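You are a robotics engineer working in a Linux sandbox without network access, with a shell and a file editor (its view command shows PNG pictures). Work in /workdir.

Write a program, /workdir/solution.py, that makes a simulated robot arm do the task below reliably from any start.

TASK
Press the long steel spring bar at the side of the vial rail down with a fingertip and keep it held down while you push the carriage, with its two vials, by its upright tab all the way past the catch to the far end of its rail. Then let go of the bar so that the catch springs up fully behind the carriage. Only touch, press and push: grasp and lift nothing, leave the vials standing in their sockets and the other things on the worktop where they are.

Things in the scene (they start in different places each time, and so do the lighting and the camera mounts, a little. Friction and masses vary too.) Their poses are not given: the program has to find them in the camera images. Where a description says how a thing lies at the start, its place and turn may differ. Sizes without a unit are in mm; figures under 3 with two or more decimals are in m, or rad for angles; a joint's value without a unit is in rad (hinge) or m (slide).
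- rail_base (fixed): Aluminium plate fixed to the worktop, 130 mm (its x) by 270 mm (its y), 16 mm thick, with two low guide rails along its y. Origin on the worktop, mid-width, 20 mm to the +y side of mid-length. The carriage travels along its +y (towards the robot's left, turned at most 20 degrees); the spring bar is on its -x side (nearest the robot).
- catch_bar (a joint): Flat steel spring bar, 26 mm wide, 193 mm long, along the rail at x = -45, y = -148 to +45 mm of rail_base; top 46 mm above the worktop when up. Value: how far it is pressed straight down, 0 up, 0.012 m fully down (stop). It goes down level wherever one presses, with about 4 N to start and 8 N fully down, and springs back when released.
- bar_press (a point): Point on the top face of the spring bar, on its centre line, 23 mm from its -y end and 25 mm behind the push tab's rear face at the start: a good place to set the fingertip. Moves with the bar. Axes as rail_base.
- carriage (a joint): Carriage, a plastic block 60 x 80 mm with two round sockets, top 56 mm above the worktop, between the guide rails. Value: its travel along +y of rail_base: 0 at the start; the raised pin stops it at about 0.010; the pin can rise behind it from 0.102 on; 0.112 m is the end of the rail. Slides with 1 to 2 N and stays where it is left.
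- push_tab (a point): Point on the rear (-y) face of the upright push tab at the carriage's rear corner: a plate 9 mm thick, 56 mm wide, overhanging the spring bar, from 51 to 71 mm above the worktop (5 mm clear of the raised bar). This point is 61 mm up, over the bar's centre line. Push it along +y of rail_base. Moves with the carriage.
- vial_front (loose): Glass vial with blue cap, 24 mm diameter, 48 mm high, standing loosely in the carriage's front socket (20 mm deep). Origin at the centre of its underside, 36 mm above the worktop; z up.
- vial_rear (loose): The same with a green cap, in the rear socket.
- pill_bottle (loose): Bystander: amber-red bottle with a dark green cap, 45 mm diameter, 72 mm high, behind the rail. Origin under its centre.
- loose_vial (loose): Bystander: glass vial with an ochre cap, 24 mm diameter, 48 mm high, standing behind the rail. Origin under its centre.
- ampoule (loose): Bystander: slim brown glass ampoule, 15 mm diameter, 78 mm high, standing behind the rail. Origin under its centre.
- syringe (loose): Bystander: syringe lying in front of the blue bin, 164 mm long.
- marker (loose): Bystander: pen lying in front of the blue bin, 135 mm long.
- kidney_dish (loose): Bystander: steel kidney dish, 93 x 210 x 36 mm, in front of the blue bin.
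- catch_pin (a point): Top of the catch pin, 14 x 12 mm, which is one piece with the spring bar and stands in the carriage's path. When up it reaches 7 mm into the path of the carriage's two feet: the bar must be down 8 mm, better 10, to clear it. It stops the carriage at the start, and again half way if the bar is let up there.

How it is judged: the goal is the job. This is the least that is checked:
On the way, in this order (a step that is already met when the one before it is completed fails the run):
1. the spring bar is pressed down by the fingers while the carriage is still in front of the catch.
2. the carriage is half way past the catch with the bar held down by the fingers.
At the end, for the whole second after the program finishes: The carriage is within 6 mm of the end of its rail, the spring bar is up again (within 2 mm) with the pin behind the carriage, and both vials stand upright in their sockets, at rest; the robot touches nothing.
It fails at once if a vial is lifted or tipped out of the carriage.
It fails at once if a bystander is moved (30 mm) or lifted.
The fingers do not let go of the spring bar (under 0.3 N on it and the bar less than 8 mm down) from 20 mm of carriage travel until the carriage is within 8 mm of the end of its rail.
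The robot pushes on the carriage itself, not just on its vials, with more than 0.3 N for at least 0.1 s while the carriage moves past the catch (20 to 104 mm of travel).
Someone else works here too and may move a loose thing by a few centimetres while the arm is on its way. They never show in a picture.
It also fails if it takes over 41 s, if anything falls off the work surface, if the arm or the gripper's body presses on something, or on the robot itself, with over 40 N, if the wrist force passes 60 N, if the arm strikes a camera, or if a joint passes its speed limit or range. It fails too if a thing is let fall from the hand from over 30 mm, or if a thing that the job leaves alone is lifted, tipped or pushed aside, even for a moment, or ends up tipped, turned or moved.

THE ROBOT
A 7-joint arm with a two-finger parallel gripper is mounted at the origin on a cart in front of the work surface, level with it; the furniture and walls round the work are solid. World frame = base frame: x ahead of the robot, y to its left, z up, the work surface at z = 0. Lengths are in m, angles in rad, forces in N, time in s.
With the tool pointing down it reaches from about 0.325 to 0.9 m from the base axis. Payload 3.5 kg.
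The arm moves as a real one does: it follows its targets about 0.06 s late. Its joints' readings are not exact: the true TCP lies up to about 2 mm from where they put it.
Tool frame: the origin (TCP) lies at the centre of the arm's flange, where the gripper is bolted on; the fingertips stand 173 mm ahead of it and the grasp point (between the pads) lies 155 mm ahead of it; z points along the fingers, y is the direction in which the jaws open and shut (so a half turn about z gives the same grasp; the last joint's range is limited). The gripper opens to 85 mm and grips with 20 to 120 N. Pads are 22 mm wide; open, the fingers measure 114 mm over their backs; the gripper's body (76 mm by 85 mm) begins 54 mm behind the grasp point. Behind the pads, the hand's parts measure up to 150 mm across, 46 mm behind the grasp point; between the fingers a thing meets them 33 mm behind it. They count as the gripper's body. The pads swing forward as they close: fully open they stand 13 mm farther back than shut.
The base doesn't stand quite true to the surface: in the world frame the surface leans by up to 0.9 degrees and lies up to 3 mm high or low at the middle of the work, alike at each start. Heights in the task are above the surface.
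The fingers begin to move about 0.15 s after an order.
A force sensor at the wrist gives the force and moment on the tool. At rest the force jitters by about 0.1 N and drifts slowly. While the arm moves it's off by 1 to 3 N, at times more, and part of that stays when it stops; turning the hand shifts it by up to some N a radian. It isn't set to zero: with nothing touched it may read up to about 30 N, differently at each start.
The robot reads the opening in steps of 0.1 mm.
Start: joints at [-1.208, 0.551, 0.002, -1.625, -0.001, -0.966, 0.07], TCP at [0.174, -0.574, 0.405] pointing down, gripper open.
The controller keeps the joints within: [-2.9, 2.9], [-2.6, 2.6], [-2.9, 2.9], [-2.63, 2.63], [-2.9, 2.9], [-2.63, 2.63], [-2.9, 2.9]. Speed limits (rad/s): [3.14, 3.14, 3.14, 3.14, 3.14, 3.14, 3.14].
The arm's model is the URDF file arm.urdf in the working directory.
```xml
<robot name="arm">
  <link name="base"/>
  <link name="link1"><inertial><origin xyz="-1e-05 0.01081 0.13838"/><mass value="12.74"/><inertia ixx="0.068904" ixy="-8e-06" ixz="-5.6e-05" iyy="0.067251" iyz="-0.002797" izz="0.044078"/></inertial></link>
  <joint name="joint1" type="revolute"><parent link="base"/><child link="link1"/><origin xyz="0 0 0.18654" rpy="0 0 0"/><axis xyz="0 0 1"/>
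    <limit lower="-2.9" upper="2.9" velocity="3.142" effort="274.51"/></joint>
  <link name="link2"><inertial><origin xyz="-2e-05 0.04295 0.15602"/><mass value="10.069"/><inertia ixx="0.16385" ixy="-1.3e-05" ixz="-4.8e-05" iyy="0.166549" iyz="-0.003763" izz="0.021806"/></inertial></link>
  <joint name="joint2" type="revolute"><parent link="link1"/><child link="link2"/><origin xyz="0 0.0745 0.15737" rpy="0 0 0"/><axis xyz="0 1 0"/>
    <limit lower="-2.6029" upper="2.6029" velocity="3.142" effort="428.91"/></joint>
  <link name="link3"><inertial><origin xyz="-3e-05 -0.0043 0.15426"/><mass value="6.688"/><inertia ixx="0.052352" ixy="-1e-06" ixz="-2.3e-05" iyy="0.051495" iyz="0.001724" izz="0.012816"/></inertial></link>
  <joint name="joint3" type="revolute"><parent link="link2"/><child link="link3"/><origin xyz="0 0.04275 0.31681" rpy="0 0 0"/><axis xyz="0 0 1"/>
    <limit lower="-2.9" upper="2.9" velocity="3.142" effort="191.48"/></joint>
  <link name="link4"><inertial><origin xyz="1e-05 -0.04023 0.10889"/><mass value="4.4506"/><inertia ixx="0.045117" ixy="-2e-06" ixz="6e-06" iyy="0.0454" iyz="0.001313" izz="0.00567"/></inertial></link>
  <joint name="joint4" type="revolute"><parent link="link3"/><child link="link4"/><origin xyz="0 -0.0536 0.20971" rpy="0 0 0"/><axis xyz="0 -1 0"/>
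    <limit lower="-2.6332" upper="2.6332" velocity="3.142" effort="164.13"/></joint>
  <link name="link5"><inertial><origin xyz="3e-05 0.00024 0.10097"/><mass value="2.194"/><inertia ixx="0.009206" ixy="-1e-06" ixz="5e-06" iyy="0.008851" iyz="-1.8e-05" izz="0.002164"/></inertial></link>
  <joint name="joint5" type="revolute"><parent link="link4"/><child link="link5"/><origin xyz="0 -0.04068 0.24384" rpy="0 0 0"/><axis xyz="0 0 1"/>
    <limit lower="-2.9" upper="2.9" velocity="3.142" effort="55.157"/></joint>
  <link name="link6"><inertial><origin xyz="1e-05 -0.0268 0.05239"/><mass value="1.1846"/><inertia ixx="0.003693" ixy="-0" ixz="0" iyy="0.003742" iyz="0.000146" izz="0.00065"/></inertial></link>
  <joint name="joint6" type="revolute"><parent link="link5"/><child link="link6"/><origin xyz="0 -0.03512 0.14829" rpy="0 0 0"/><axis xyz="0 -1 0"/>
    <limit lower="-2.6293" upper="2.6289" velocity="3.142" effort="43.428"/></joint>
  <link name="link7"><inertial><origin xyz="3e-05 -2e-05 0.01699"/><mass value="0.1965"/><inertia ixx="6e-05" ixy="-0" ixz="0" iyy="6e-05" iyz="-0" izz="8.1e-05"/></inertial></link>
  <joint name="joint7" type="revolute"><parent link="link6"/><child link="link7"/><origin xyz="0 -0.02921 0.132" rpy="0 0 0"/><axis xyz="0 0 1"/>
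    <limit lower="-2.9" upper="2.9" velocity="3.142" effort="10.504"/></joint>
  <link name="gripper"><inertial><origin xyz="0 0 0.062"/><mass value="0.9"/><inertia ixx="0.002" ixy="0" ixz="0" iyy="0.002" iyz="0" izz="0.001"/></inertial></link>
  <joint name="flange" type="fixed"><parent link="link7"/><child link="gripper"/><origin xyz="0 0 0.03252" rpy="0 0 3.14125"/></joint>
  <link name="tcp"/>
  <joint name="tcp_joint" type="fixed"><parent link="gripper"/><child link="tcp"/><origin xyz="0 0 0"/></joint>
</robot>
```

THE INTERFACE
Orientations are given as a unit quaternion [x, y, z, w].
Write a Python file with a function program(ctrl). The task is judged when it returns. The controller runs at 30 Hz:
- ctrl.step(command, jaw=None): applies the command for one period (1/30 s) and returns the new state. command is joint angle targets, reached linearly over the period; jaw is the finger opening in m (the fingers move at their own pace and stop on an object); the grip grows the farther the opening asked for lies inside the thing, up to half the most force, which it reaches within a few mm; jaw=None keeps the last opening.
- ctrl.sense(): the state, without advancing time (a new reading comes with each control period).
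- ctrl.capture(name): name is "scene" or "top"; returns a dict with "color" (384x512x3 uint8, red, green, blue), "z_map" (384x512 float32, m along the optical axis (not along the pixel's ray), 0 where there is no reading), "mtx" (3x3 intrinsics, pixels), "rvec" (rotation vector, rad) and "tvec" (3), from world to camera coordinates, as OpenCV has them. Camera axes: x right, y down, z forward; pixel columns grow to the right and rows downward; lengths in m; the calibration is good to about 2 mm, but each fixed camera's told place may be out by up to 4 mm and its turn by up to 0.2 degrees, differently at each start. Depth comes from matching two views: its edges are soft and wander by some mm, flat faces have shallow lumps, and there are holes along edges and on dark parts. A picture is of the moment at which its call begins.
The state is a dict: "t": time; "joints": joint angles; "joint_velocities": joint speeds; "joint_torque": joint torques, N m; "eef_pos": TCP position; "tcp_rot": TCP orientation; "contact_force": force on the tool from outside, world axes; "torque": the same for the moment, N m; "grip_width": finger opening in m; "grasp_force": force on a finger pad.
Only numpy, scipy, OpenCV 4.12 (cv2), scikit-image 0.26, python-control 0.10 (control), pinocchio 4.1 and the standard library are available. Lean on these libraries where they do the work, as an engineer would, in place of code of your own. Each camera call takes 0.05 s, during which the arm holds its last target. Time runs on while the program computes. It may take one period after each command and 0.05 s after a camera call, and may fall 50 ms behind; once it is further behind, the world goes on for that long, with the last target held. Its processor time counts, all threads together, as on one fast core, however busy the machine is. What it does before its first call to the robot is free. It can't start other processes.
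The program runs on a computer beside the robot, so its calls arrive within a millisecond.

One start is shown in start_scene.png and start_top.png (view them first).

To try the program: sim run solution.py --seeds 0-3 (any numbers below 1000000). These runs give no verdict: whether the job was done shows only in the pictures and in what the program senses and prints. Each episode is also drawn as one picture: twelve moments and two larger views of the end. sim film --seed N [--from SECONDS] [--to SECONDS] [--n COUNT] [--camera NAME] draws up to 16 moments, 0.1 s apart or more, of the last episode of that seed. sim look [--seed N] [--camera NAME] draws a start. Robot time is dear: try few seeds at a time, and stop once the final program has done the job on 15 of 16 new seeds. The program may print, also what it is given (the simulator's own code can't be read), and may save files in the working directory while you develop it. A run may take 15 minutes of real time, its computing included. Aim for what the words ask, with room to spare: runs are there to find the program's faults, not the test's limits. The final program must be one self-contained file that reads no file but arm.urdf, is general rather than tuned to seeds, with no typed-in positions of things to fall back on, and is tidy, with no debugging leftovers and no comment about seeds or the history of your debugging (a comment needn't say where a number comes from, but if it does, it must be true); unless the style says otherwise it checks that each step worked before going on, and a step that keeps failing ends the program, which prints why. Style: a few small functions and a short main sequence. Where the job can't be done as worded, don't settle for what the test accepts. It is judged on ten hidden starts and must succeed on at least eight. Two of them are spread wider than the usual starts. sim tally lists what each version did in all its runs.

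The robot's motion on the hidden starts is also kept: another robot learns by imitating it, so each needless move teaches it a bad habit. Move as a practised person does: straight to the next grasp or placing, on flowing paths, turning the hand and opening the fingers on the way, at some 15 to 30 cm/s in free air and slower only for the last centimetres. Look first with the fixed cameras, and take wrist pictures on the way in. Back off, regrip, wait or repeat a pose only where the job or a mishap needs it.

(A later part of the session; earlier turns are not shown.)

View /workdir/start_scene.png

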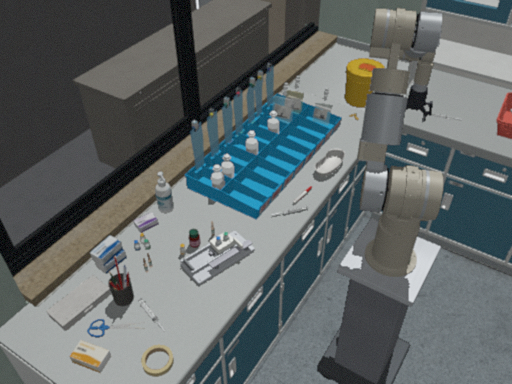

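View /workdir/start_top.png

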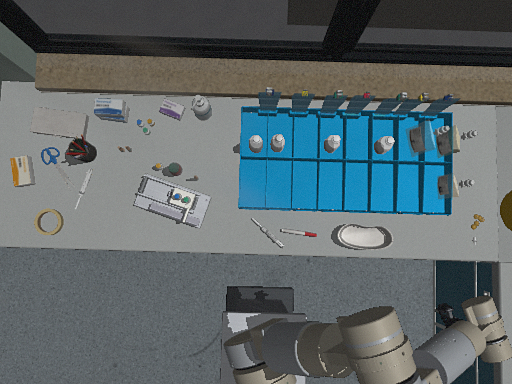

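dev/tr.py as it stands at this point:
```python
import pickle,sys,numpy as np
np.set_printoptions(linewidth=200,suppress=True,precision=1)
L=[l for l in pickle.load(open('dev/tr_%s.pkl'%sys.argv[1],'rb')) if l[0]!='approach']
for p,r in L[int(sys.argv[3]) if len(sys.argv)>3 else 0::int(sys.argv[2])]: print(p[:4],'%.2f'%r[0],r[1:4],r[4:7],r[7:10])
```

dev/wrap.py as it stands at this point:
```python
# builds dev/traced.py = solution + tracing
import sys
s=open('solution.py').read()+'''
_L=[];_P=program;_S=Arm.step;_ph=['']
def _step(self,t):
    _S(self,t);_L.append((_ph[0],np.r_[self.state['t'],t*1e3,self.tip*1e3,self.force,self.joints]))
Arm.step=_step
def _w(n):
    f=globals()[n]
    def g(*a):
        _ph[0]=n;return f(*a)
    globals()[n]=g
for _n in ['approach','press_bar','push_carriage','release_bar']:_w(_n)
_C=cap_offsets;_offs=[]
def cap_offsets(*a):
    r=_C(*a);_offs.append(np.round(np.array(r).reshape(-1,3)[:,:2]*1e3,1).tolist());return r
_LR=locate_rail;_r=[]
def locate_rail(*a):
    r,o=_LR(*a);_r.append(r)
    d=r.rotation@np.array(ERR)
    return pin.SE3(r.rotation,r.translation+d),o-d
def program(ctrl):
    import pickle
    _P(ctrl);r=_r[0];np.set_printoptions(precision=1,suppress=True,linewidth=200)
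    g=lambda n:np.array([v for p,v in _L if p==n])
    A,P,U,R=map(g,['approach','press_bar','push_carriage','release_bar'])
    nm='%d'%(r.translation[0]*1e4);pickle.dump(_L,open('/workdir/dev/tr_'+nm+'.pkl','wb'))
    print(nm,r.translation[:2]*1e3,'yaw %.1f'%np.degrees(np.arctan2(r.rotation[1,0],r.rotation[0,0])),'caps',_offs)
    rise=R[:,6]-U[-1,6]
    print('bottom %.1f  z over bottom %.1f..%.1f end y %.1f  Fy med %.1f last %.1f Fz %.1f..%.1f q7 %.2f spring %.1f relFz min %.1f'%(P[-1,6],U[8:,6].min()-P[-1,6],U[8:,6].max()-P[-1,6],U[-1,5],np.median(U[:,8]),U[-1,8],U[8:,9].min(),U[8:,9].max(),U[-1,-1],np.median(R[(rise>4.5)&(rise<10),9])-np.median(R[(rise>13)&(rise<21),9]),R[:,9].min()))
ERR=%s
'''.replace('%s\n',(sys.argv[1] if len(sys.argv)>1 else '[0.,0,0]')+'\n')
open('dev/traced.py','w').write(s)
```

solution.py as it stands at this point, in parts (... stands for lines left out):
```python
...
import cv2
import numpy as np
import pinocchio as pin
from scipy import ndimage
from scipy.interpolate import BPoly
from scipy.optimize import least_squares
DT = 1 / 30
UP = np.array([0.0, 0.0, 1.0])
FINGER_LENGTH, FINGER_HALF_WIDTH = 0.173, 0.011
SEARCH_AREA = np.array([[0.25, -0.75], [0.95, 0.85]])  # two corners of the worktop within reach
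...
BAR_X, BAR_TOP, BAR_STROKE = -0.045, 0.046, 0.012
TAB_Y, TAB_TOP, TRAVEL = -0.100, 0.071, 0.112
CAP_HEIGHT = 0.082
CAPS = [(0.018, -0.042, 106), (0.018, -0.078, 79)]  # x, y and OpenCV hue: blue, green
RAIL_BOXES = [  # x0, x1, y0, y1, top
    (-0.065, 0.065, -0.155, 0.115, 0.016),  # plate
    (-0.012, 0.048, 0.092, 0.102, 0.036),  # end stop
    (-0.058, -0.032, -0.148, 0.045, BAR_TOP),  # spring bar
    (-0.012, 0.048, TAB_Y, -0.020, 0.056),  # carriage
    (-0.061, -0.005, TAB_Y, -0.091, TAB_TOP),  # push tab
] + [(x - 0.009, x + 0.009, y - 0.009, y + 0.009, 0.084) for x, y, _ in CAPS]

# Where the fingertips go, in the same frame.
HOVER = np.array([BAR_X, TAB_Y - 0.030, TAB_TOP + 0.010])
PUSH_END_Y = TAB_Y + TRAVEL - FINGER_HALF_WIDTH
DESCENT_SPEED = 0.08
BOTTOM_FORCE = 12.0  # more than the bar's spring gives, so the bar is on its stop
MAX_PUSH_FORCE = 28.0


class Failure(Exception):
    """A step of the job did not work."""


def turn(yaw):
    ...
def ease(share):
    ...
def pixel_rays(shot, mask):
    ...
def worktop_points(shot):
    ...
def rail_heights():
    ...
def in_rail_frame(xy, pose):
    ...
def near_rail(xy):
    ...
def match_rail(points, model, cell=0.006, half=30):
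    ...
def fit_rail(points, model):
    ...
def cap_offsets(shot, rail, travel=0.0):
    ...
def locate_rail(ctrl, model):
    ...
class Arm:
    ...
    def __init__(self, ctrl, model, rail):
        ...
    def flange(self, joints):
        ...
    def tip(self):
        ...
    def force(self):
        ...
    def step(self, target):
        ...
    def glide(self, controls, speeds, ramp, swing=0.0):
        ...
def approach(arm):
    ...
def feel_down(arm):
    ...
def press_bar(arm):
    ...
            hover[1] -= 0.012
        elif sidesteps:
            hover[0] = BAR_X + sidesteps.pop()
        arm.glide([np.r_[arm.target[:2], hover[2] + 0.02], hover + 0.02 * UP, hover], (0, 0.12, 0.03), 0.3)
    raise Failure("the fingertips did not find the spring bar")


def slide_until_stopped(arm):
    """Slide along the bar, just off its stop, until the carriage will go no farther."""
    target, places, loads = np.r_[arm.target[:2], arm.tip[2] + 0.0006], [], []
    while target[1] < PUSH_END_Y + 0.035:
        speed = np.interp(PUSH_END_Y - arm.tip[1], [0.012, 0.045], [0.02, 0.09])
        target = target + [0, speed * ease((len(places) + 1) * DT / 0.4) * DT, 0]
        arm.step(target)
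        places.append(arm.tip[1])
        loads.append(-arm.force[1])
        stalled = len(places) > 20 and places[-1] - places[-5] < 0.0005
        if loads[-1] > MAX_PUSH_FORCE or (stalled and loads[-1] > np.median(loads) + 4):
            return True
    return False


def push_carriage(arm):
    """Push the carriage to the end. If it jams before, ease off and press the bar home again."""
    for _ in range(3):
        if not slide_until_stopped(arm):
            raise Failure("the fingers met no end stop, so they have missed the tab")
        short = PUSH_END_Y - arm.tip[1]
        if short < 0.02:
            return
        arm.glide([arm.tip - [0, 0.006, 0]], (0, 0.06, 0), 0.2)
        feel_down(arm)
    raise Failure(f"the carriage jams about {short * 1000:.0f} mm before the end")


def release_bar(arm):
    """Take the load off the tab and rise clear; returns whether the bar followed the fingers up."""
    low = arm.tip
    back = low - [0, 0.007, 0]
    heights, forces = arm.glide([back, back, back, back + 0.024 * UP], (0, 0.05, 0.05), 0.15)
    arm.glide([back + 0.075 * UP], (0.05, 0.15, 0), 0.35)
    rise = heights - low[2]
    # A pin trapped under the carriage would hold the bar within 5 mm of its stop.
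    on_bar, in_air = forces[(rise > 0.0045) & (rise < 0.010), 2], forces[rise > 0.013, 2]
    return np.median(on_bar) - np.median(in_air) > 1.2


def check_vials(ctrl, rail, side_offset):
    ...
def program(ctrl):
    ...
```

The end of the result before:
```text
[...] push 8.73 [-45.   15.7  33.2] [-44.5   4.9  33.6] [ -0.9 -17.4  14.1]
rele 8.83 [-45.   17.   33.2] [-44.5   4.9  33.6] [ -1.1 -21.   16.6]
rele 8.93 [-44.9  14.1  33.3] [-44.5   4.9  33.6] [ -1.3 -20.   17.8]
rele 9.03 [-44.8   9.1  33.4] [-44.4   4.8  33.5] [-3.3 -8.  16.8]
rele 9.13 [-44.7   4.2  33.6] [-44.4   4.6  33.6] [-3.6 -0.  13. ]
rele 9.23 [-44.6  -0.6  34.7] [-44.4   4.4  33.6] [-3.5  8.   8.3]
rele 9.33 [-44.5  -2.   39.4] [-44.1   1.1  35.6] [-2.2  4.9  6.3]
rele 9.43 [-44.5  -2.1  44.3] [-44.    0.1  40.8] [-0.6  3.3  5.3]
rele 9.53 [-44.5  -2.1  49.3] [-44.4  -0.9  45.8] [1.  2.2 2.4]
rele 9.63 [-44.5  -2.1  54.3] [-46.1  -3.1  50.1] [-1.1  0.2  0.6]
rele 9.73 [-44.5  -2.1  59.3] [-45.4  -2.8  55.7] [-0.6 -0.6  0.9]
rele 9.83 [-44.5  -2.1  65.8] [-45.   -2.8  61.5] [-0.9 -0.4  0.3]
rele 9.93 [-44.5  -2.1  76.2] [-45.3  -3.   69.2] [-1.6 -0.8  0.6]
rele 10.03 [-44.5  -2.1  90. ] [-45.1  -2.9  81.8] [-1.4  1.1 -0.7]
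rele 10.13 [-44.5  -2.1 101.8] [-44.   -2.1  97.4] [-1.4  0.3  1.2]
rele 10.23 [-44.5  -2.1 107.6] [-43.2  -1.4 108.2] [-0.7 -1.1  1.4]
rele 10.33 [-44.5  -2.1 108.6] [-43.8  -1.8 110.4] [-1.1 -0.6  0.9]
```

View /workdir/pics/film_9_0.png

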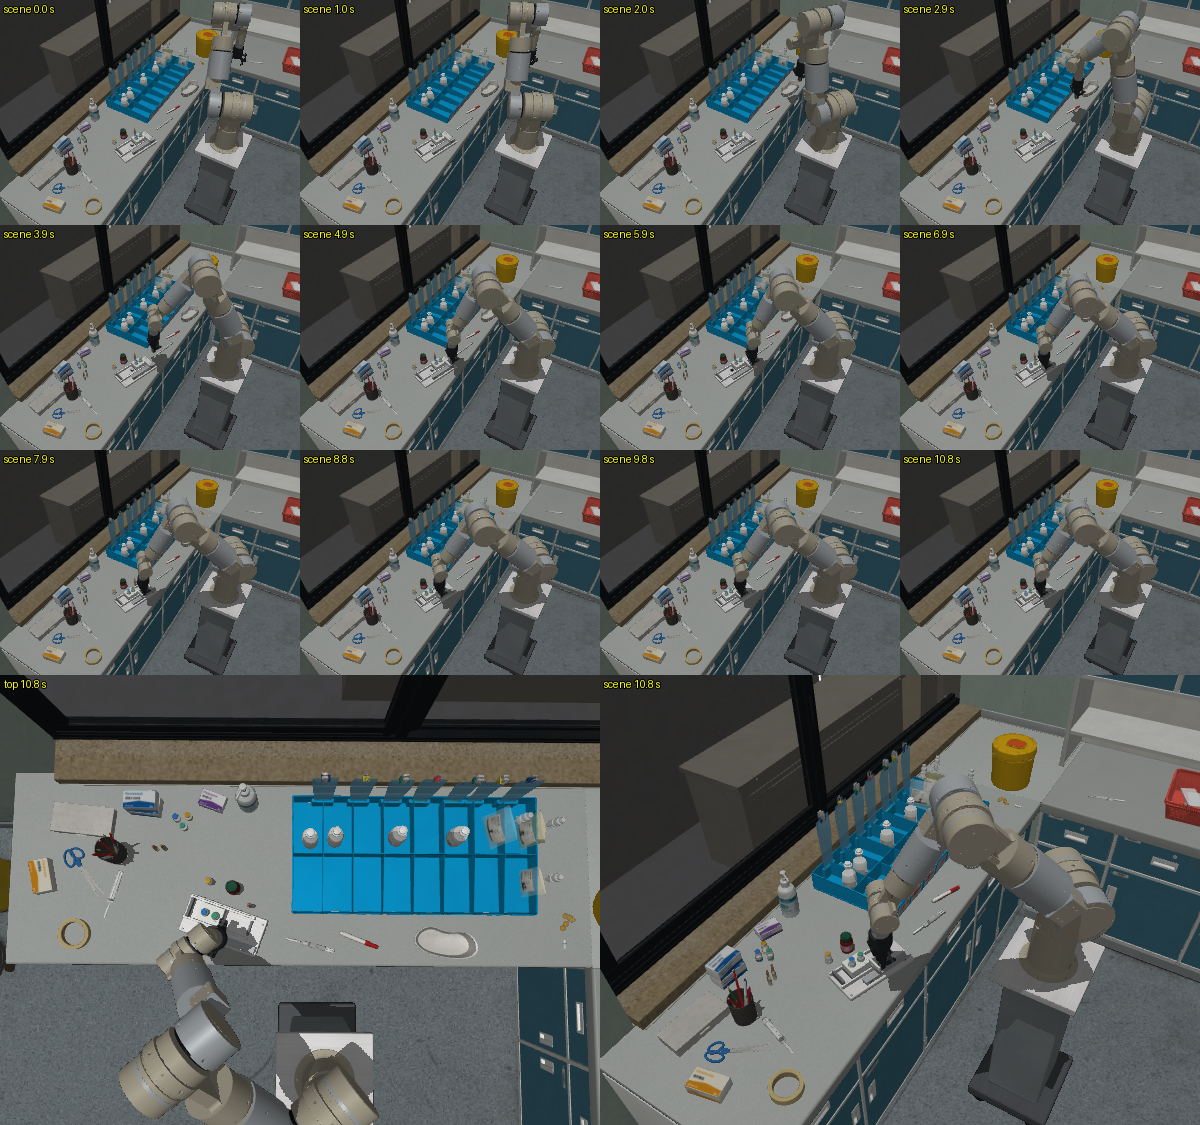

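```bash
cd /workdir; python3 - <<'E'
s=open('solution.py').read()
a=s.index("def slide_until_stopped");b=s.index("def push_carriage")
s=s[:a]+'''def slide_until_stopped(arm):
    """Slide along the bar until the carriage will go no farther.
    The drag bends the arm down, and on the bar's stop friction would wedge the fingers,
    so their measured height is held a little above it."""
    bottom, lift = arm.tip[2], SLIDE_LIFT
    x, y, z = *arm.target[:2], bottom + lift
    places, loads = [], []
    while y < PUSH_END_Y + 0.035:
        speed = np.interp(PUSH_END_Y - arm.tip[1], [0.012, 0.040], [0.02, 0.09])
        y += speed * ease((len(places) + 1) * DT / 0.4) * DT
        if len(places) > 6:
            if arm.force[2] > BOTTOM_FORCE - 1:
                lift = min(lift + 0.0002, MAX_SLIDE_LIFT)
            z += 0.12 * (bottom + lift - arm.tip[2])
        arm.step(np.array([x, y, z]))
        places.append(arm.tip[1])
        loads.append(-arm.force[1])
        stalled = len(places) > 20 and places[-1] - places[-5] < 0.0005
        if loads[-1] > MAX_PUSH_FORCE or (stalled and loads[-1] > np.median(loads) + 4):
            return True
    return False


'''+s[b:]
s=s.replace("MAX_PUSH_FORCE = 28.0","SLIDE_LIFT, MAX_SLIDE_LIFT = 0.0017, 0.003  # above the bar's stop; the pin clears up to 0.004\nMAX_PUSH_FORCE = 25.0")
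s=s.replace("back = low - [0, 0.007, 0]","back = low + [0, -0.006, 0.001]")
s=s.replace("[back, back, back, back + 0.024 * UP], (0, 0.05, 0.05), 0.15)","[back, back, back, back + 0.024 * UP], (0, 0.06, 0.06), 0.1)").replace("(0.05, 0.15, 0), 0.35","(0.06, 0.15, 0), 0.4")
s=s.replace("(rise > 0.0045) & (rise < 0.010), 2], forces[rise > 0.013, 2]","(rise > 0.004) & (rise < 0.009), 2], forces[rise > 0.012, 2]")
s=s.replace("arm.glide([arm.tip - [0, 0.006, 0]]","arm.glide([arm.tip + [0, -0.006, 0.001]]")
open('solution.py','w').write(s)
w=open('dev/wrap.py').read()
w=w.replace("(rise>4.5)&(rise<10)","(rise>4)&(rise<9)").replace("rise>13","rise>12").replace("    rise=R[:,6]","    if not len(R):return\n    rise=R[:,6]")
open('dev/wrap.py','w').write(w)
E
python3 dev/wrap.py; sim run dev/traced.py --seeds 0-3;python3 dev/tr.py 5088 2 40
```

```text
seed 0: ran (11.0 s, 0.08 s of it while the program computed)
  peaks (forces smoothed over 0.04 s; joint_speed as a share of its limit): {'wrist_N': 20.11, 'joint_speed': 0.33}
  printed:
    Done: the carriage is at the end of its rail and the catch is up.
    5088 [508.9 357.8] yaw -19.6 caps [[[0.0, -0.5], [-0.1, -0.6]], [[-13.8, 1.9], [-13.0, 2.4]], [[-8.3, 0.2], [-8.0, 0.1]]]
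    bottom 34.0  z over bottom 1.3..1.7 end y -1.2  Fy med -8.1 last -14.1 Fz 5.6..10.5 q7 2.67 spring 5.4 relFz min -1.0
seed 1: ran (10.94 s, 0.09 s of it while the program computed)
  peaks (forces smoothed over 0.04 s; joint_speed as a share of its limit): {'wrist_N': 16.68, 'joint_speed': 0.2}
  printed:
    Done: the carriage is at the end of its rail and the catch is up.
    6031 [603.2 318. ] yaw 17.1 caps [[[0.2, -0.6], [-0.1, 0.1]], [[2.5, 1.0], [3.1, 1.8]], [[-0.0, -0.9], [1.3, -0.6]]]
    bottom 32.0  z over bottom 1.5..2.4 end y -5.7  Fy med -7.9 last -14.7 Fz 4.7..8.8 q7 1.83 spring 3.9 relFz min -0.9
seed 2: ran (10.92 s, 0.07 s of it while the program computed)
  peaks (forces smoothed over 0.04 s; joint_speed as a share of its limit): {'wrist_N': 19.39, 'joint_speed': 0.31}
  printed:
    Done: the carriage is at the end of its rail and the catch is up.
    5663 [566.4 397.9] yaw -16.8 caps [[[0.7, 1.1], [1.7, 0.8]], [[-6.3, 10.1], [-5.7, 9.9]], [[-5.9, 4.9], [-5.9, 4.5]]]
    bottom 33.5  z over bottom 1.3..1.8 end y -6.1  Fy med -9.0 last -14.4 Fz 5.5..10.1 q7 2.60 spring 3.9 relFz min -2.0
seed 3: ran (11.42 s, 0.07 s of it while the program computed)
  peaks (forces smoothed over 0.04 s; joint_speed as a share of its limit): {'wrist_N': 17.91, 'joint_speed': 0.25}
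  printed:
    Done: the carriage is at the end of its rail and the catch is up.
    5480 [548.  371.1] yaw 3.6 caps [[[-0.3, -0.3], [-0.6, -0.2]], [[5.1, 1.9], [5.1, 1.7]], [[3.9, 0.5], [4.2, -0.1]]]
    bottom 32.6  z over bottom 1.5..2.1 end y 5.0  Fy med -8.6 last -14.1 Fz 6.1..9.7 q7 2.22 spring 3.9 relFz min 0.1
seed 0 drawn, picture: /workdir/pics/film_13_0.png
seed 1 drawn, picture: /workdir/pics/film_13_1.png
seed 2 drawn, picture: /workdir/pics/film_13_2.png
seed 3 drawn, picture: /workdir/pics/film_13_3.png
4 run
pres 5.75 [ -45.  -130.    34.2] [ -45.  -129.9   35.2] [-2.  -0.   7.4]
pres 5.82 [ -45.  -130.    33.4] [ -45.  -129.9   34.4] [-2.2  0.2  7.6]
push 5.88 [ -45.  -129.9   35.7] [ -44.9 -130.    33.9] [-3.8 -0.1 17.1]
push 5.95 [ -45.  -129.2   35.7] [ -45.  -129.9   34.7] [-1.2  1.2  7.2]
push 6.02 [ -45.  -127.3   35.7] [ -45.  -129.9   35.8] [-2.6 -0.4  7.7]
push 6.08 [ -45.  -124.    35.7] [ -45.1 -129.8   35.6] [-0.9 -4.   6.4]
push 6.15 [ -45.  -119.2   35.8] [ -45.1 -128.8   35.8] [-0.9 -7.8  7.4]
push 6.22 [ -45.  -113.5   35.8] [ -44.9 -123.9   35.6] [ 0.  -8.6  7.3]
push 6.28 [ -45.  -107.5   35.8] [ -44.8 -117.7   35.6] [-1.5 -7.3  7.2]
push 6.35 [ -45.  -101.5   35.8] [ -44.8 -111.9   35.6] [-0.3 -9.1  8.6]
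push 6.42 [-45.  -95.5  35.9] [ -44.8 -106.4   35.5] [-1.5 -8.8  8.1]
push 6.48 [-45.  -89.5  35.9] [ -44.8 -100.3   35.5] [-0.8 -9.1  8.2]
push 6.55 [-45.  -83.5  36. ] [-44.8 -94.4  35.5] [-1.1 -9.9  8.2]
push 6.62 [-45.  -77.5  36. ] [-44.8 -88.5  35.5] [-0.8 -8.5  8.4]
push 6.68 [-45.  -71.5  36.1] [-44.8 -82.6  35.5] [ 0.6 -8.2  8.9]
push 6.75 [-45.  -65.5  36.1] [-44.8 -76.7  35.5] [-0.7 -8.9  8.6]
push 6.82 [-45.  -59.5  36.2] [-44.8 -70.7  35.5] [-0.7 -8.9  8. ]
push 6.88 [-45.  -53.5  36.3] [-44.8 -64.8  35.5] [-0.6 -8.3  9.7]
push 6.95 [-45.  -47.5  36.3] [-44.8 -58.9  35.5] [-1.6 -8.8  9. ]
push 7.02 [-45.  -41.5  36.4] [-44.8 -53.   35.5] [-1.6 -8.9  8.6]
push 7.08 [-45.  -35.5  36.4] [-44.9 -47.   35.5] [-1.5 -8.4  8.9]
push 7.15 [-45.  -29.5  36.5] [-44.9 -41.1  35.5] [-1.5 -7.7  9.7]
push 7.22 [-45.  -23.6  36.6] [-44.8 -35.1  35.5] [-2.2 -8.   7.9]
push 7.28 [-45.  -18.5  36.6] [-44.8 -29.2  35.4] [-1.4 -8.5  7.7]
push 7.35 [-45.  -14.3  36.7] [-44.8 -24.   35.4] [-1.  -8.   8.6]
push 7.42 [-45.  -11.   36.8] [-44.8 -20.   35.4] [-2.3 -8.2  8. ]
push 7.48 [-45.   -8.3  36.9] [-44.8 -17.   35.4] [-1.5 -7.8  7.2]
push 7.55 [-45.   -6.1  37. ] [-44.8 -14.5  35.4] [-1.  -7.6  6.6]
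push 7.62 [-45.   -4.2  37. ] [-44.8 -12.5  35.4] [-1.3 -8.   5.9]
push 7.68 [-45.   -2.7  37.1] [-44.7 -10.8  35.5] [-1.7 -8.1  6.1]
push 7.75 [-45.   -1.4  37.2] [-44.7  -9.3  35.5] [-1.5 -7.9  5.9]
push 7.82 [-45.   -0.1  37.2] [-44.6  -8.1  35.6] [-1.1 -7.5  5.7]
push 7.88 [-45.    1.3  37.3] [-44.6  -6.8  35.7] [-1.  -7.8  6.4]
push 7.95 [-45.    2.6  37.3] [-44.6  -5.4  35.7] [-1.2 -7.9  6. ]
push 8.02 [-45.    3.9  37.3] [-44.6  -4.1  35.7] [-1.2 -8.4  6. ]
push 8.08 [-45.    5.3  37.3] [-44.6  -2.8  35.7] [-1.1 -7.7  6.2]
push 8.15 [-45.    6.6  37.3] [-44.6  -1.5  35.7] [-1.6 -8.4  6.1]
push 8.22 [-45.    7.9  37.3] [-44.6  -1.2  35.7] [ -1.  -11.5   8.3]
push 8.28 [-45.    9.3  37.3] [-44.6  -1.2  35.7] [ -1.2 -14.1  10.5]
rele 8.35 [-45.    8.1  37.3] [-44.6  -1.2  35.7] [ -2.  -16.4  14.1]
rele 8.42 [-44.9   4.3  37.1] [-44.6  -1.3  35.6] [ -1.8 -13.   14.6]
rele 8.48 [-44.8   0.4  37. ] [-44.5  -1.3  35.5] [-2.2 -3.7  7.6]
rele 8.55 [-44.7  -3.5  37.1] [-44.5  -1.5  35.6] [-3.1  3.3  6.6]
rele 8.62 [-44.6  -6.6  39.1] [-44.4  -1.9  36.5] [-2.   6.8  6. ]
rele 8.68 [-44.6  -7.1  43. ] [-43.9  -5.   38.4] [-1.1  5.   4.5]
rele 8.75 [-44.6  -7.2  46.9] [-43.6  -6.2  42.5] [0.4 5.  4.6]
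rele 8.82 [-44.6  -7.2  50.8] [-44.   -6.9  46.8] [ 1.   3.4 -0.2]
rele 8.88 [-44.6  -7.2  54.8] [-45.1  -9.8  50.2] [-0.8 -0.6 -0.7]
rele 8.95 [-44.6  -7.2  58.7] [-45.   -9.1  54.4] [-1.4 -0.9 -0.2]
rele 9.02 [-44.6  -7.2  62.7] [-44.8  -8.6  58.8] [-0.6  0.2  0.6]
rele 9.08 [-44.6  -7.2  67.2] [-44.6  -8.4  63.1] [-0.9 -0.7  0.6]
rele 9.15 [-44.6  -7.2  72.7] [-44.7  -8.2  67.8] [0.1 0.7 0.2]
rele 9.22 [-44.6  -7.2  79.7] [-44.8  -8.3  73.4] [-0.5 -0.7 -1. ]
rele 9.28 [-44.6  -7.2  88.1] [-44.7  -8.3  80.8] [ 0.1  0.2 -0.2]
rele 9.35 [-44.6  -7.2  96.7] [-44.6  -8.   89.8] [ 0.2  0.5 -0.2]
rele 9.42 [-44.6  -7.2 103.9] [-44.3  -7.2  99.3] [-0.3  0.1  1.6]
rele 9.48 [-44.6  -7.2 108.7] [-43.9  -6.5 107.1] [-0.5  0.2  1.7]
rele 9.55 [-44.6  -7.2 111. ] [-43.9  -6.3 111.7] [-0.   0.5  0.7]
rele 9.62 [-44.6  -7.2 111.7] [-44.2  -6.6 113. ] [0.  0.5 1. ]
```

```bash
cd /workdir; python3 dev/wrap.py '[0,.022,0]'; sim run dev/traced.py --seeds 3; python3 dev/wrap.py '[-.026,0,0]'; sim run dev/traced.py --seeds 3;  sim film --seed 0 --from 7.5 --to 10 --n 4 --camera scene
```

```text
seed 3: ran (10.64 s, 0.12 s of it while the program computed)
  peaks (forces smoothed over 0.04 s; joint_speed as a share of its limit): {'wrist_N': 25.3, 'joint_speed': 0.25}
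  printed:
    Done: the carriage is at the end of its rail and the catch is up.
    5480 [548.  371.1] yaw 3.6 caps [[[-0.3, -0.3], [-0.6, -0.2]], [[5.0, 1.9], [5.2, 1.7]], [[5.4, -20.9], [5.5, -21.0]]]
    bottom 32.8  z over bottom 1.5..2.1 end y -17.0  Fy med -8.9 last -20.4 Fz 4.8..10.4 q7 2.23 spring 5.3 relFz min -1.1
seed 3 drawn, picture: /workdir/pics/film_14_3.png
1 run
seed 3: ran (11.87 s, 0.12 s of it while the program computed)
  peaks (forces smoothed over 0.04 s; joint_speed as a share of its limit): {'wrist_N': 18.71, 'joint_speed': 0.25}
  printed:
    Done: the carriage is at the end of its rail and the catch is up.
    5480 [548.  371.1] yaw 3.6 caps [[[-0.3, -0.3], [-0.6, -0.2]], [[5.0, 1.9], [5.2, 1.7]], [[28.8, 2.1], [28.7, 2.4]]]
    bottom 26.0  z over bottom 1.5..1.9 end y 2.6  Fy med -8.6 last -15.1 Fz 5.9..9.1 q7 2.25 spring 4.6 relFz min -1.1
seed 3 drawn, picture: /workdir/pics/film_15_3.png
1 run
picture: /workdir/pics/part_0_0.png
```

```bash
cd /workdir; python3 dev/wrap.py '[0,.029,0]'; sim run dev/traced.py --seeds 3; python3 dev/wrap.py '[-.034,0,0]'; sim run dev/traced.py --seeds 3
```

View /workdir/pics/part_0_0.png

```text
seed 3: ran (13.79 s, 0.12 s of it while the program computed)
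  peaks (forces smoothed over 0.04 s; joint_speed as a share of its limit): {'wrist_N': 53.81, 'joint_speed': 0.25}
  printed:
    Stopped: the carriage jams about 25 mm before the end.
    5480 [548.  371.1] yaw 3.6 caps [[[-0.3, -0.3], [-0.6, -0.2]], [[5.0, 1.9], [5.2, 1.7]]]
seed 3 drawn, picture: /workdir/pics/film_16_3.png
1 run
seed 3: ran (14.77 s, 0.12 s of it while the program computed)
  peaks (forces smoothed over 0.04 s; joint_speed as a share of its limit): {'wrist_N': 18.43, 'joint_speed': 0.25}
  printed:
    Done: the carriage is at the end of its rail and the catch is up.
    5480 [548.  371.1] yaw 3.6 caps [[[-0.3, -0.3], [-0.6, -0.2]], [[5.0, 1.9], [5.2, 1.7]], [[32.1, 3.3], [32.4, 3.2]]]
    bottom 32.6  z over bottom 1.5..1.8 end y 5.2  Fy med -8.4 last -14.6 Fz 6.2..9.4 q7 2.24 spring 4.6 relFz min -0.9
seed 3 drawn, picture: /workdir/pics/film_17_3.png
1 run
```

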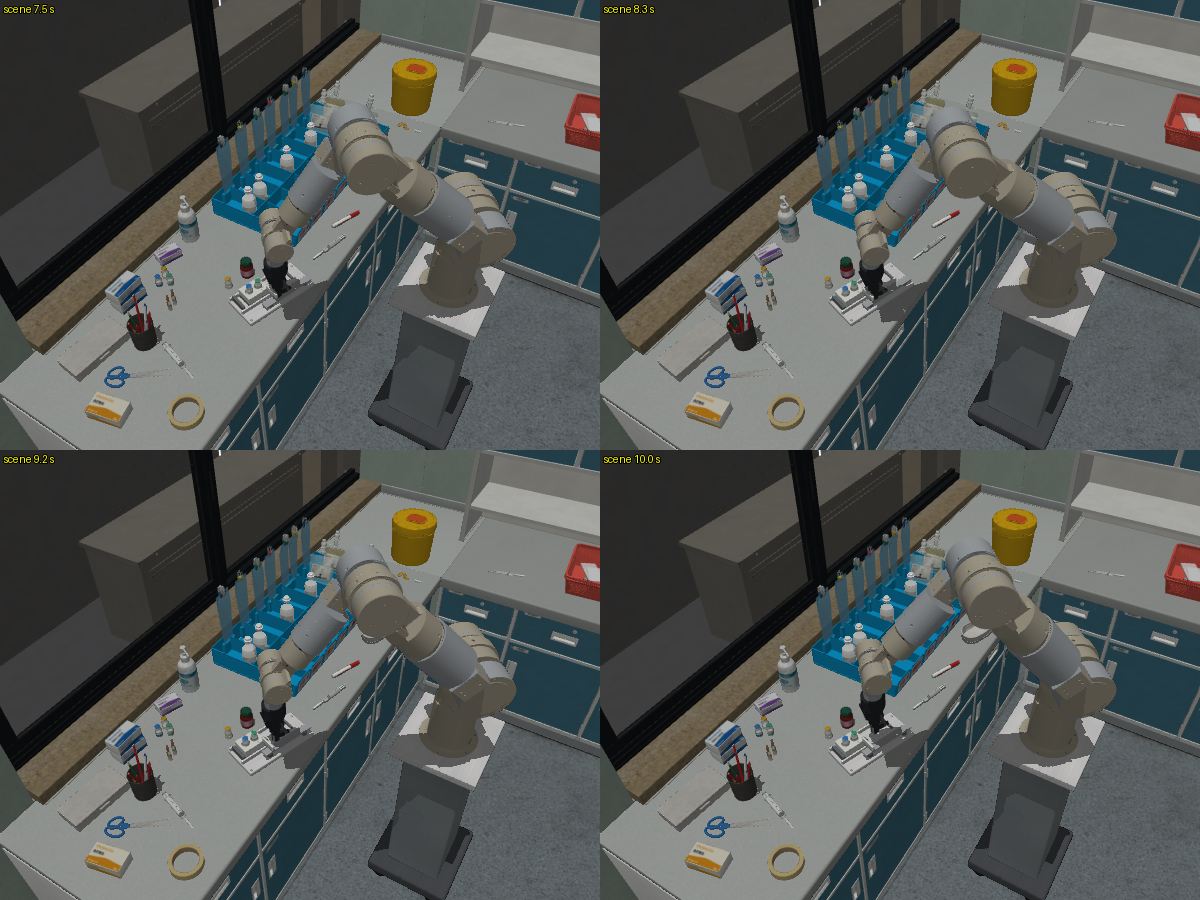

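```bash
cd /workdir; sed -i 's/^DESCENT_SPEED = 0.08/DESCENT_SPEED = 0.06/; s/if short < 0.02:/if short < 0.03:/' solution.py; sim run solution.py --seeds 1000-1007
```

```text
seed 1000: ran (11.46 s, 0.07 s of it while the program computed)
  peaks (forces smoothed over 0.04 s; joint_speed as a share of its limit): {'wrist_N': 18.27, 'joint_speed': 0.29}
  printed:
    Done: the carriage is at the end of its rail and the catch is up.
seed 1001: ran (11.57 s, 0.09 s of it while the program computed)
  peaks (forces smoothed over 0.04 s; joint_speed as a share of its limit): {'wrist_N': 17.36, 'joint_speed': 0.21}
  printed:
    Done: the carriage is at the end of its rail and the catch is up.
seed 1002: ran (11.47 s, 0.09 s of it while the program computed)
  peaks (forces smoothed over 0.04 s; joint_speed as a share of its limit): {'wrist_N': 19.77, 'joint_speed': 0.28}
  printed:
    Done: the carriage is at the end of its rail and the catch is up.
seed 1003: ran (10.82 s, 0.07 s of it while the program computed)
  peaks (forces smoothed over 0.04 s; joint_speed as a share of its limit): {'wrist_N': 18.94, 'joint_speed': 0.25}
  printed:
    Done: the carriage is at the end of its rail and the catch is up.
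seed 1004: ran (11.49 s, 0.07 s of it while the program computed)
  peaks (forces smoothed over 0.04 s; joint_speed as a share of its limit): {'wrist_N': 18.32, 'joint_speed': 0.27}
  printed:
    Done: the carriage is at the end of its rail and the catch is up.
seed 1005: ran (11.78 s, 0.1 s of it while the program computed)
  peaks (forces smoothed over 0.04 s; joint_speed as a share of its limit): {'wrist_N': 17.74, 'joint_speed': 0.23}
  printed:
    Done: the carriage is at the end of its rail and the catch is up.
seed 1006: ran (11.03 s, 0.05 s of it while the program computed)
  peaks (forces smoothed over 0.04 s; joint_speed as a share of its limit): {'wrist_N': 18.65, 'joint_speed': 0.31}
  printed:
    Done: the carriage is at the end of its rail and the catch is up.
seed 1007: ran (11.54 s, 0.09 s of it while the program computed)
  peaks (forces smoothed over 0.04 s; joint_speed as a share of its limit): {'wrist_N': 21.41, 'joint_speed': 0.31}
  printed:
    Done: the carriage is at the end of its rail and the catch is up.
seed 1000 drawn, picture: /workdir/pics/film_25_1000.png
seed 1001 drawn, picture: /workdir/pics/film_25_1001.png
seed 1002 drawn, picture: /workdir/pics/film_25_1002.png
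seed 1003 drawn, picture: /workdir/pics/film_25_1003.png
seed 1004 drawn, picture: /workdir/pics/film_25_1004.png
seed 1005 drawn, picture: /workdir/pics/film_25_1005.png
seed 1006 drawn, picture: /workdir/pics/film_25_1006.png
seed 1007 drawn, picture: /workdir/pics/film_25_1007.png
8 run
```

```bash
cd /workdir; sim run solution.py --seeds 1008-1015 | grep -v drawn; python3 - <<'E'
import cv2,glob,numpy as np
t=[]
for s in range(1000,1016):
    im=cv2.imread(glob.glob('pics/film_*_%d.png'%s)[0])
    a=im[675+170:675+350,600+170:600+350]
    t.append(cv2.resize(a,None,fx=2.4,fy=2.4,interpolation=cv2.INTER_CUBIC))
cv2.imwrite('dev/v.png',np.vstack([np.hstack(t[i:i+4]) for i in range(0,16,4)]))
E
sim tally
```

View /workdir/dev/v.png

```text
seed 1008: ran (11.46 s, 0.11 s of it while the program computed)
  peaks (forces smoothed over 0.04 s; joint_speed as a share of its limit): {'wrist_N': 17.28, 'joint_speed': 0.2}
  printed:
    Done: the carriage is at the end of its rail and the catch is up.
seed 1009: ran (11.71 s, 0.12 s of it while the program computed)
  peaks (forces smoothed over 0.04 s; joint_speed as a share of its limit): {'wrist_N': 19.8, 'joint_speed': 0.29}
  printed:
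    Done: the carriage is at the end of its rail and the catch is up.
seed 1010: ran (11.59 s, 0.14 s of it while the program computed)
  peaks (forces smoothed over 0.04 s; joint_speed as a share of its limit): {'wrist_N': 16.97, 'joint_speed': 0.21}
  printed:
    Done: the carriage is at the end of its rail and the catch is up.
seed 1011: ran (11.17 s, 0.12 s of it while the program computed)
  peaks (forces smoothed over 0.04 s; joint_speed as a share of its limit): {'wrist_N': 19.45, 'joint_speed': 0.31}
  printed:
    Done: the carriage is at the end of its rail and the catch is up.
seed 1012: ran (11.15 s, 0.1 s of it while the program computed)
  peaks (forces smoothed over 0.04 s; joint_speed as a share of its limit): {'wrist_N': 18.53, 'joint_speed': 0.22}
  printed:
    Done: the carriage is at the end of its rail and the catch is up.
seed 1013: ran (11.46 s, 0.11 s of it while the program computed)
  peaks (forces smoothed over 0.04 s; joint_speed as a share of its limit): {'wrist_N': 17.16, 'joint_speed': 0.25}
  printed:
    Done: the carriage is at the end of its rail and the catch is up.
seed 1014: ran (11.63 s, 0.08 s of it while the program computed)
  peaks (forces smoothed over 0.04 s; joint_speed as a share of its limit): {'wrist_N': 16.88, 'joint_speed': 0.2}
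  printed:
    Done: the carriage is at the end of its rail and the catch is up.
seed 1015: ran (10.95 s, 0.1 s of it while the program computed)
  peaks (forces smoothed over 0.04 s; joint_speed as a share of its limit): {'wrist_N': 19.3, 'joint_speed': 0.33}
  printed:
    Done: the carriage is at the end of its rail and the catch is up.
8 run
version 1, dev/cap.py: 4 runs, on seeds 0-3; peak wrist force 0 N, highest fall 0 mm, largest shift of a thing to be left alone 0 mm
version 2, dev/probe.py: 1 runs, on seeds 1; peak wrist force 19 N, highest fall 0 mm, largest shift of a thing to be left alone 0 mm
version 3, dev/traced.py: 4 runs, on seeds 0-3; peak wrist force 46 N, highest fall 0 mm, largest shift of a thing to be left alone 0 mm
version 4, dev/traced.py: 4 runs, on seeds 0-3; peak wrist force 20 N, highest fall 0 mm, largest shift of a thing to be left alone 0 mm
version 5, dev/traced.py: 1 runs, on seeds 3; peak wrist force 25 N, highest fall 0 mm, largest shift of a thing to be left alone 0 mm
version 6, dev/traced.py: 1 runs, on seeds 3; peak wrist force 19 N, highest fall 0 mm, largest shift of a thing to be left alone 0 mm
version 7, dev/traced.py: 1 runs, on seeds 3; peak wrist force 54 N, highest fall 0 mm, largest shift of a thing to be left alone 0 mm
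version 8, dev/traced.py: 1 runs, on seeds 3; peak wrist force 18 N, highest fall 0 mm, largest shift of a thing to be left alone 0 mm
version 9, solution.py as it stands: 16 runs, on seeds 1000-1015; peak wrist force 21 N, highest fall 0 mm, largest shift of a thing to be left alone 0 mm
```

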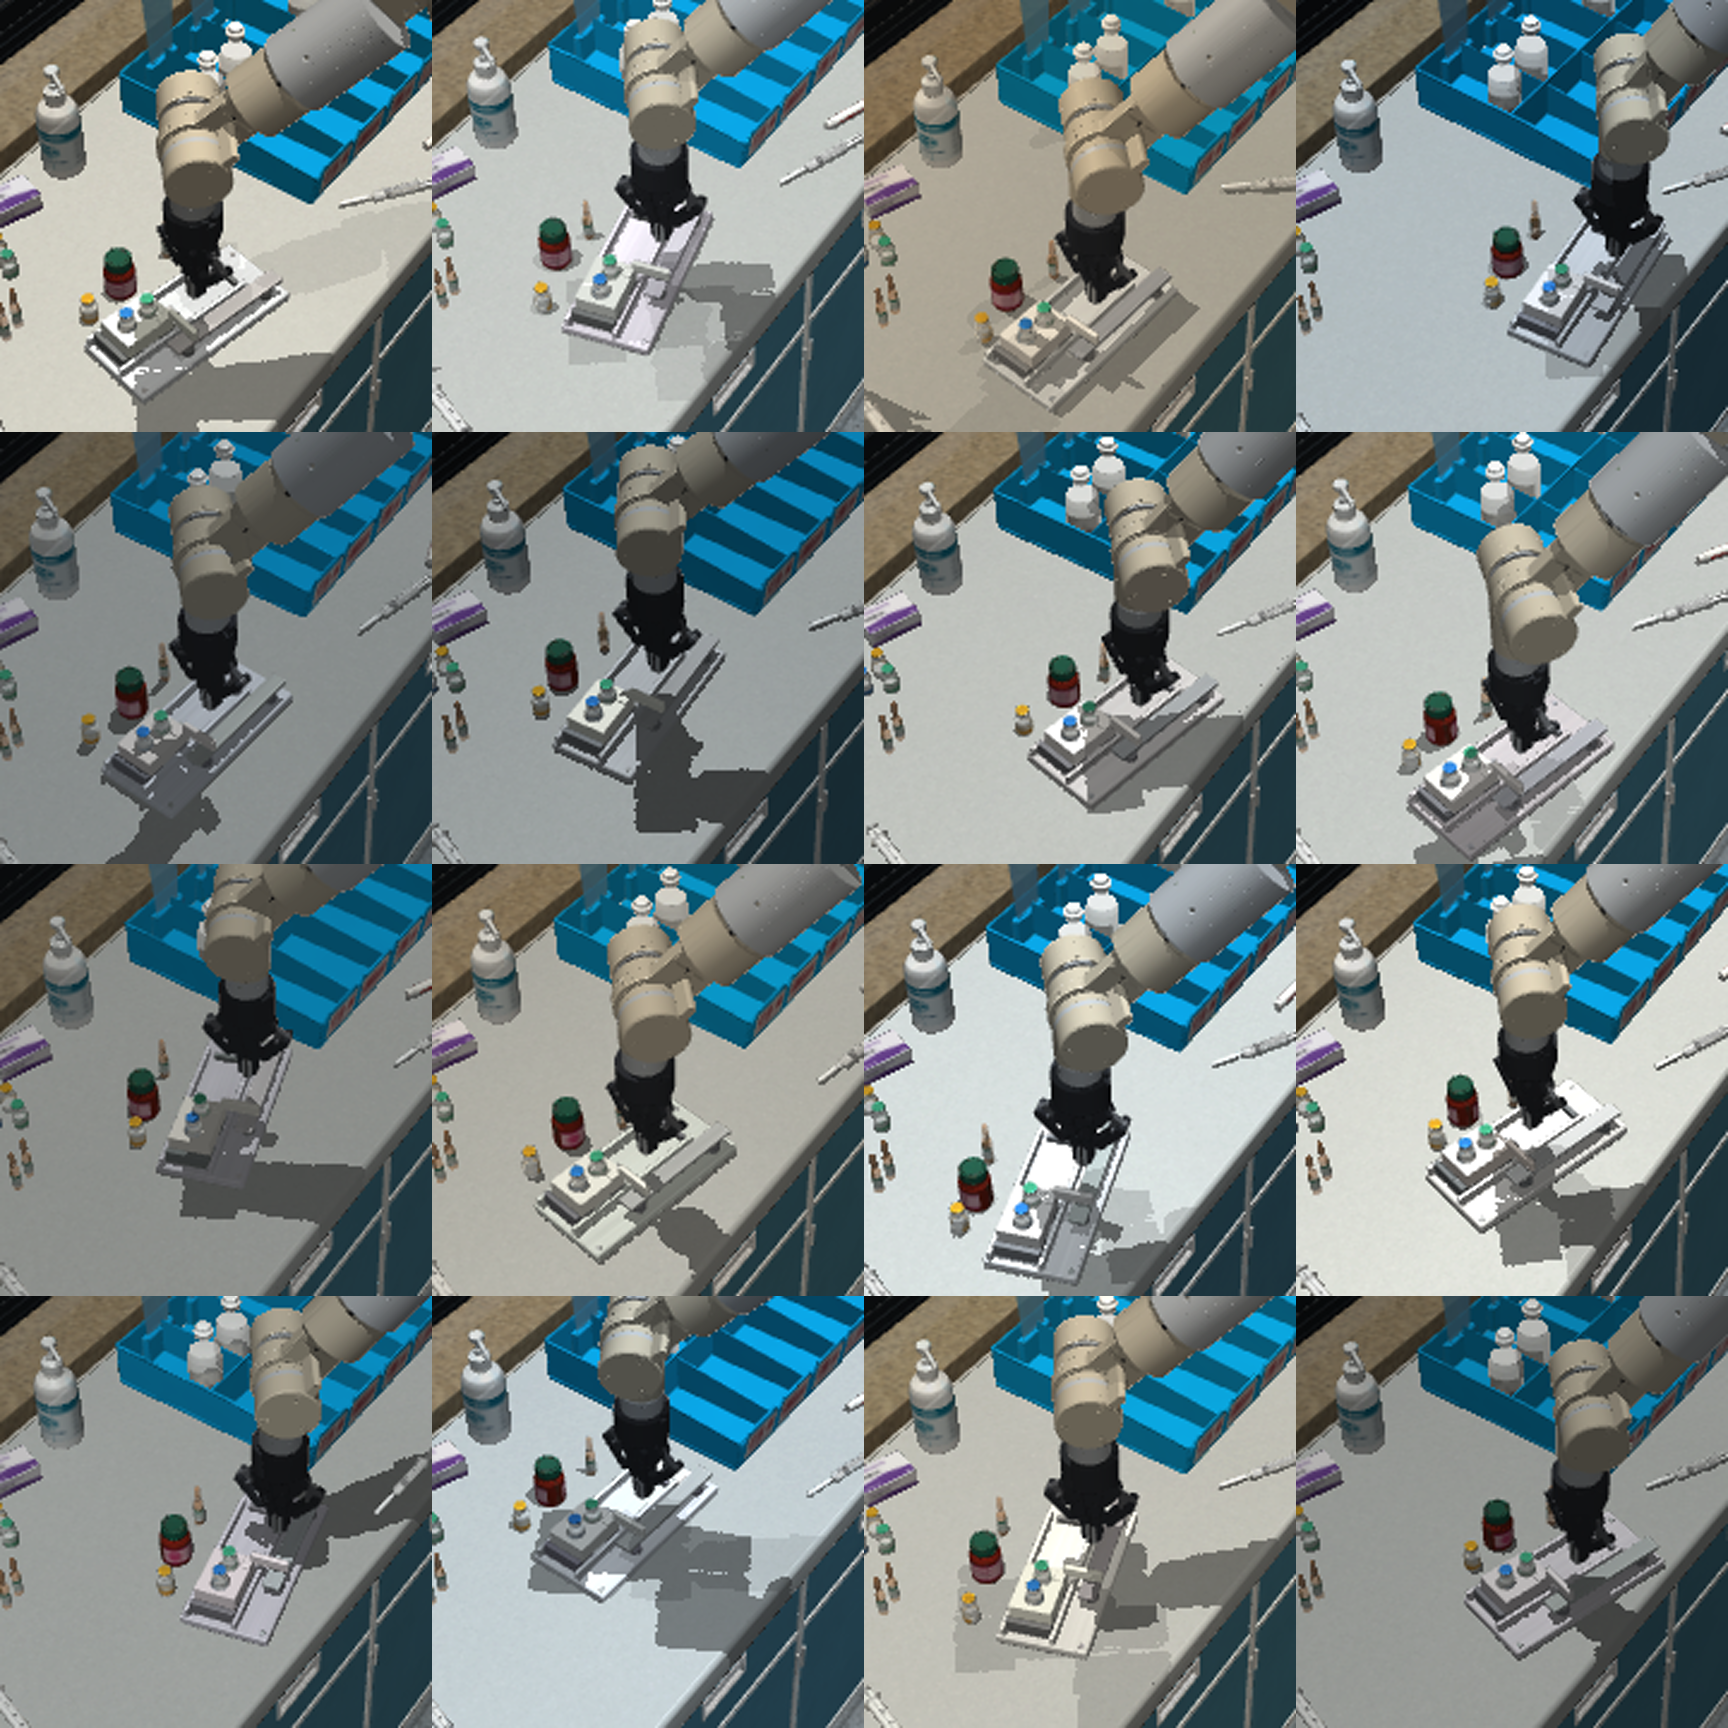

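```bash
cd /workdir; cat > dev/reach.py <<'E'
import sys;sys.path.insert(0,'.');sys.dont_write_bytecode=True
from solution import *
import itertools
m=pin.buildModelFromUrdf('arm.urdf')
class C:
    def __init__(s): s.q=np.array([-1.208,.551,.003,-1.63,0,-.966,.07]);s.v=0;s.m=0
    def sense(s): return dict(joints=s.q,contact_force=np.zeros(3),grip_width=0)
    def step(s,q,jaw): s.v=max(s.v,abs(q-s.q).max()*30);s.m=max(s.m,abs(q[6]));s.q=q;return s.sense()
bad=0;V=M=n=0
for x,y,a in itertools.product([.44,.5,.58,.68],[.2,.3,.4,.5],[-28,-20,0,20,28]):
    c=C();arm=Arm(c,m,pin.SE3(turn(np.radians(a)),np.array([x,y,0.])));n+=1
    try:
        approach(arm);arm.glide([np.array([BAR_X,-.13,.034])],(0,.05,0),.2);arm.glide([np.array([BAR_X,.025,.034])],(0,.05,0),.2)
    except Failure as f: bad+=1;print(x,y,a,f,arm.joints.round(2))
    V=max(V,c.v);M=max(M,c.m)
print(n,bad,V,M)
E
python3 dev/reach.py
```

```text
80 0 1.2118262358149057 2.8155847938218663
```

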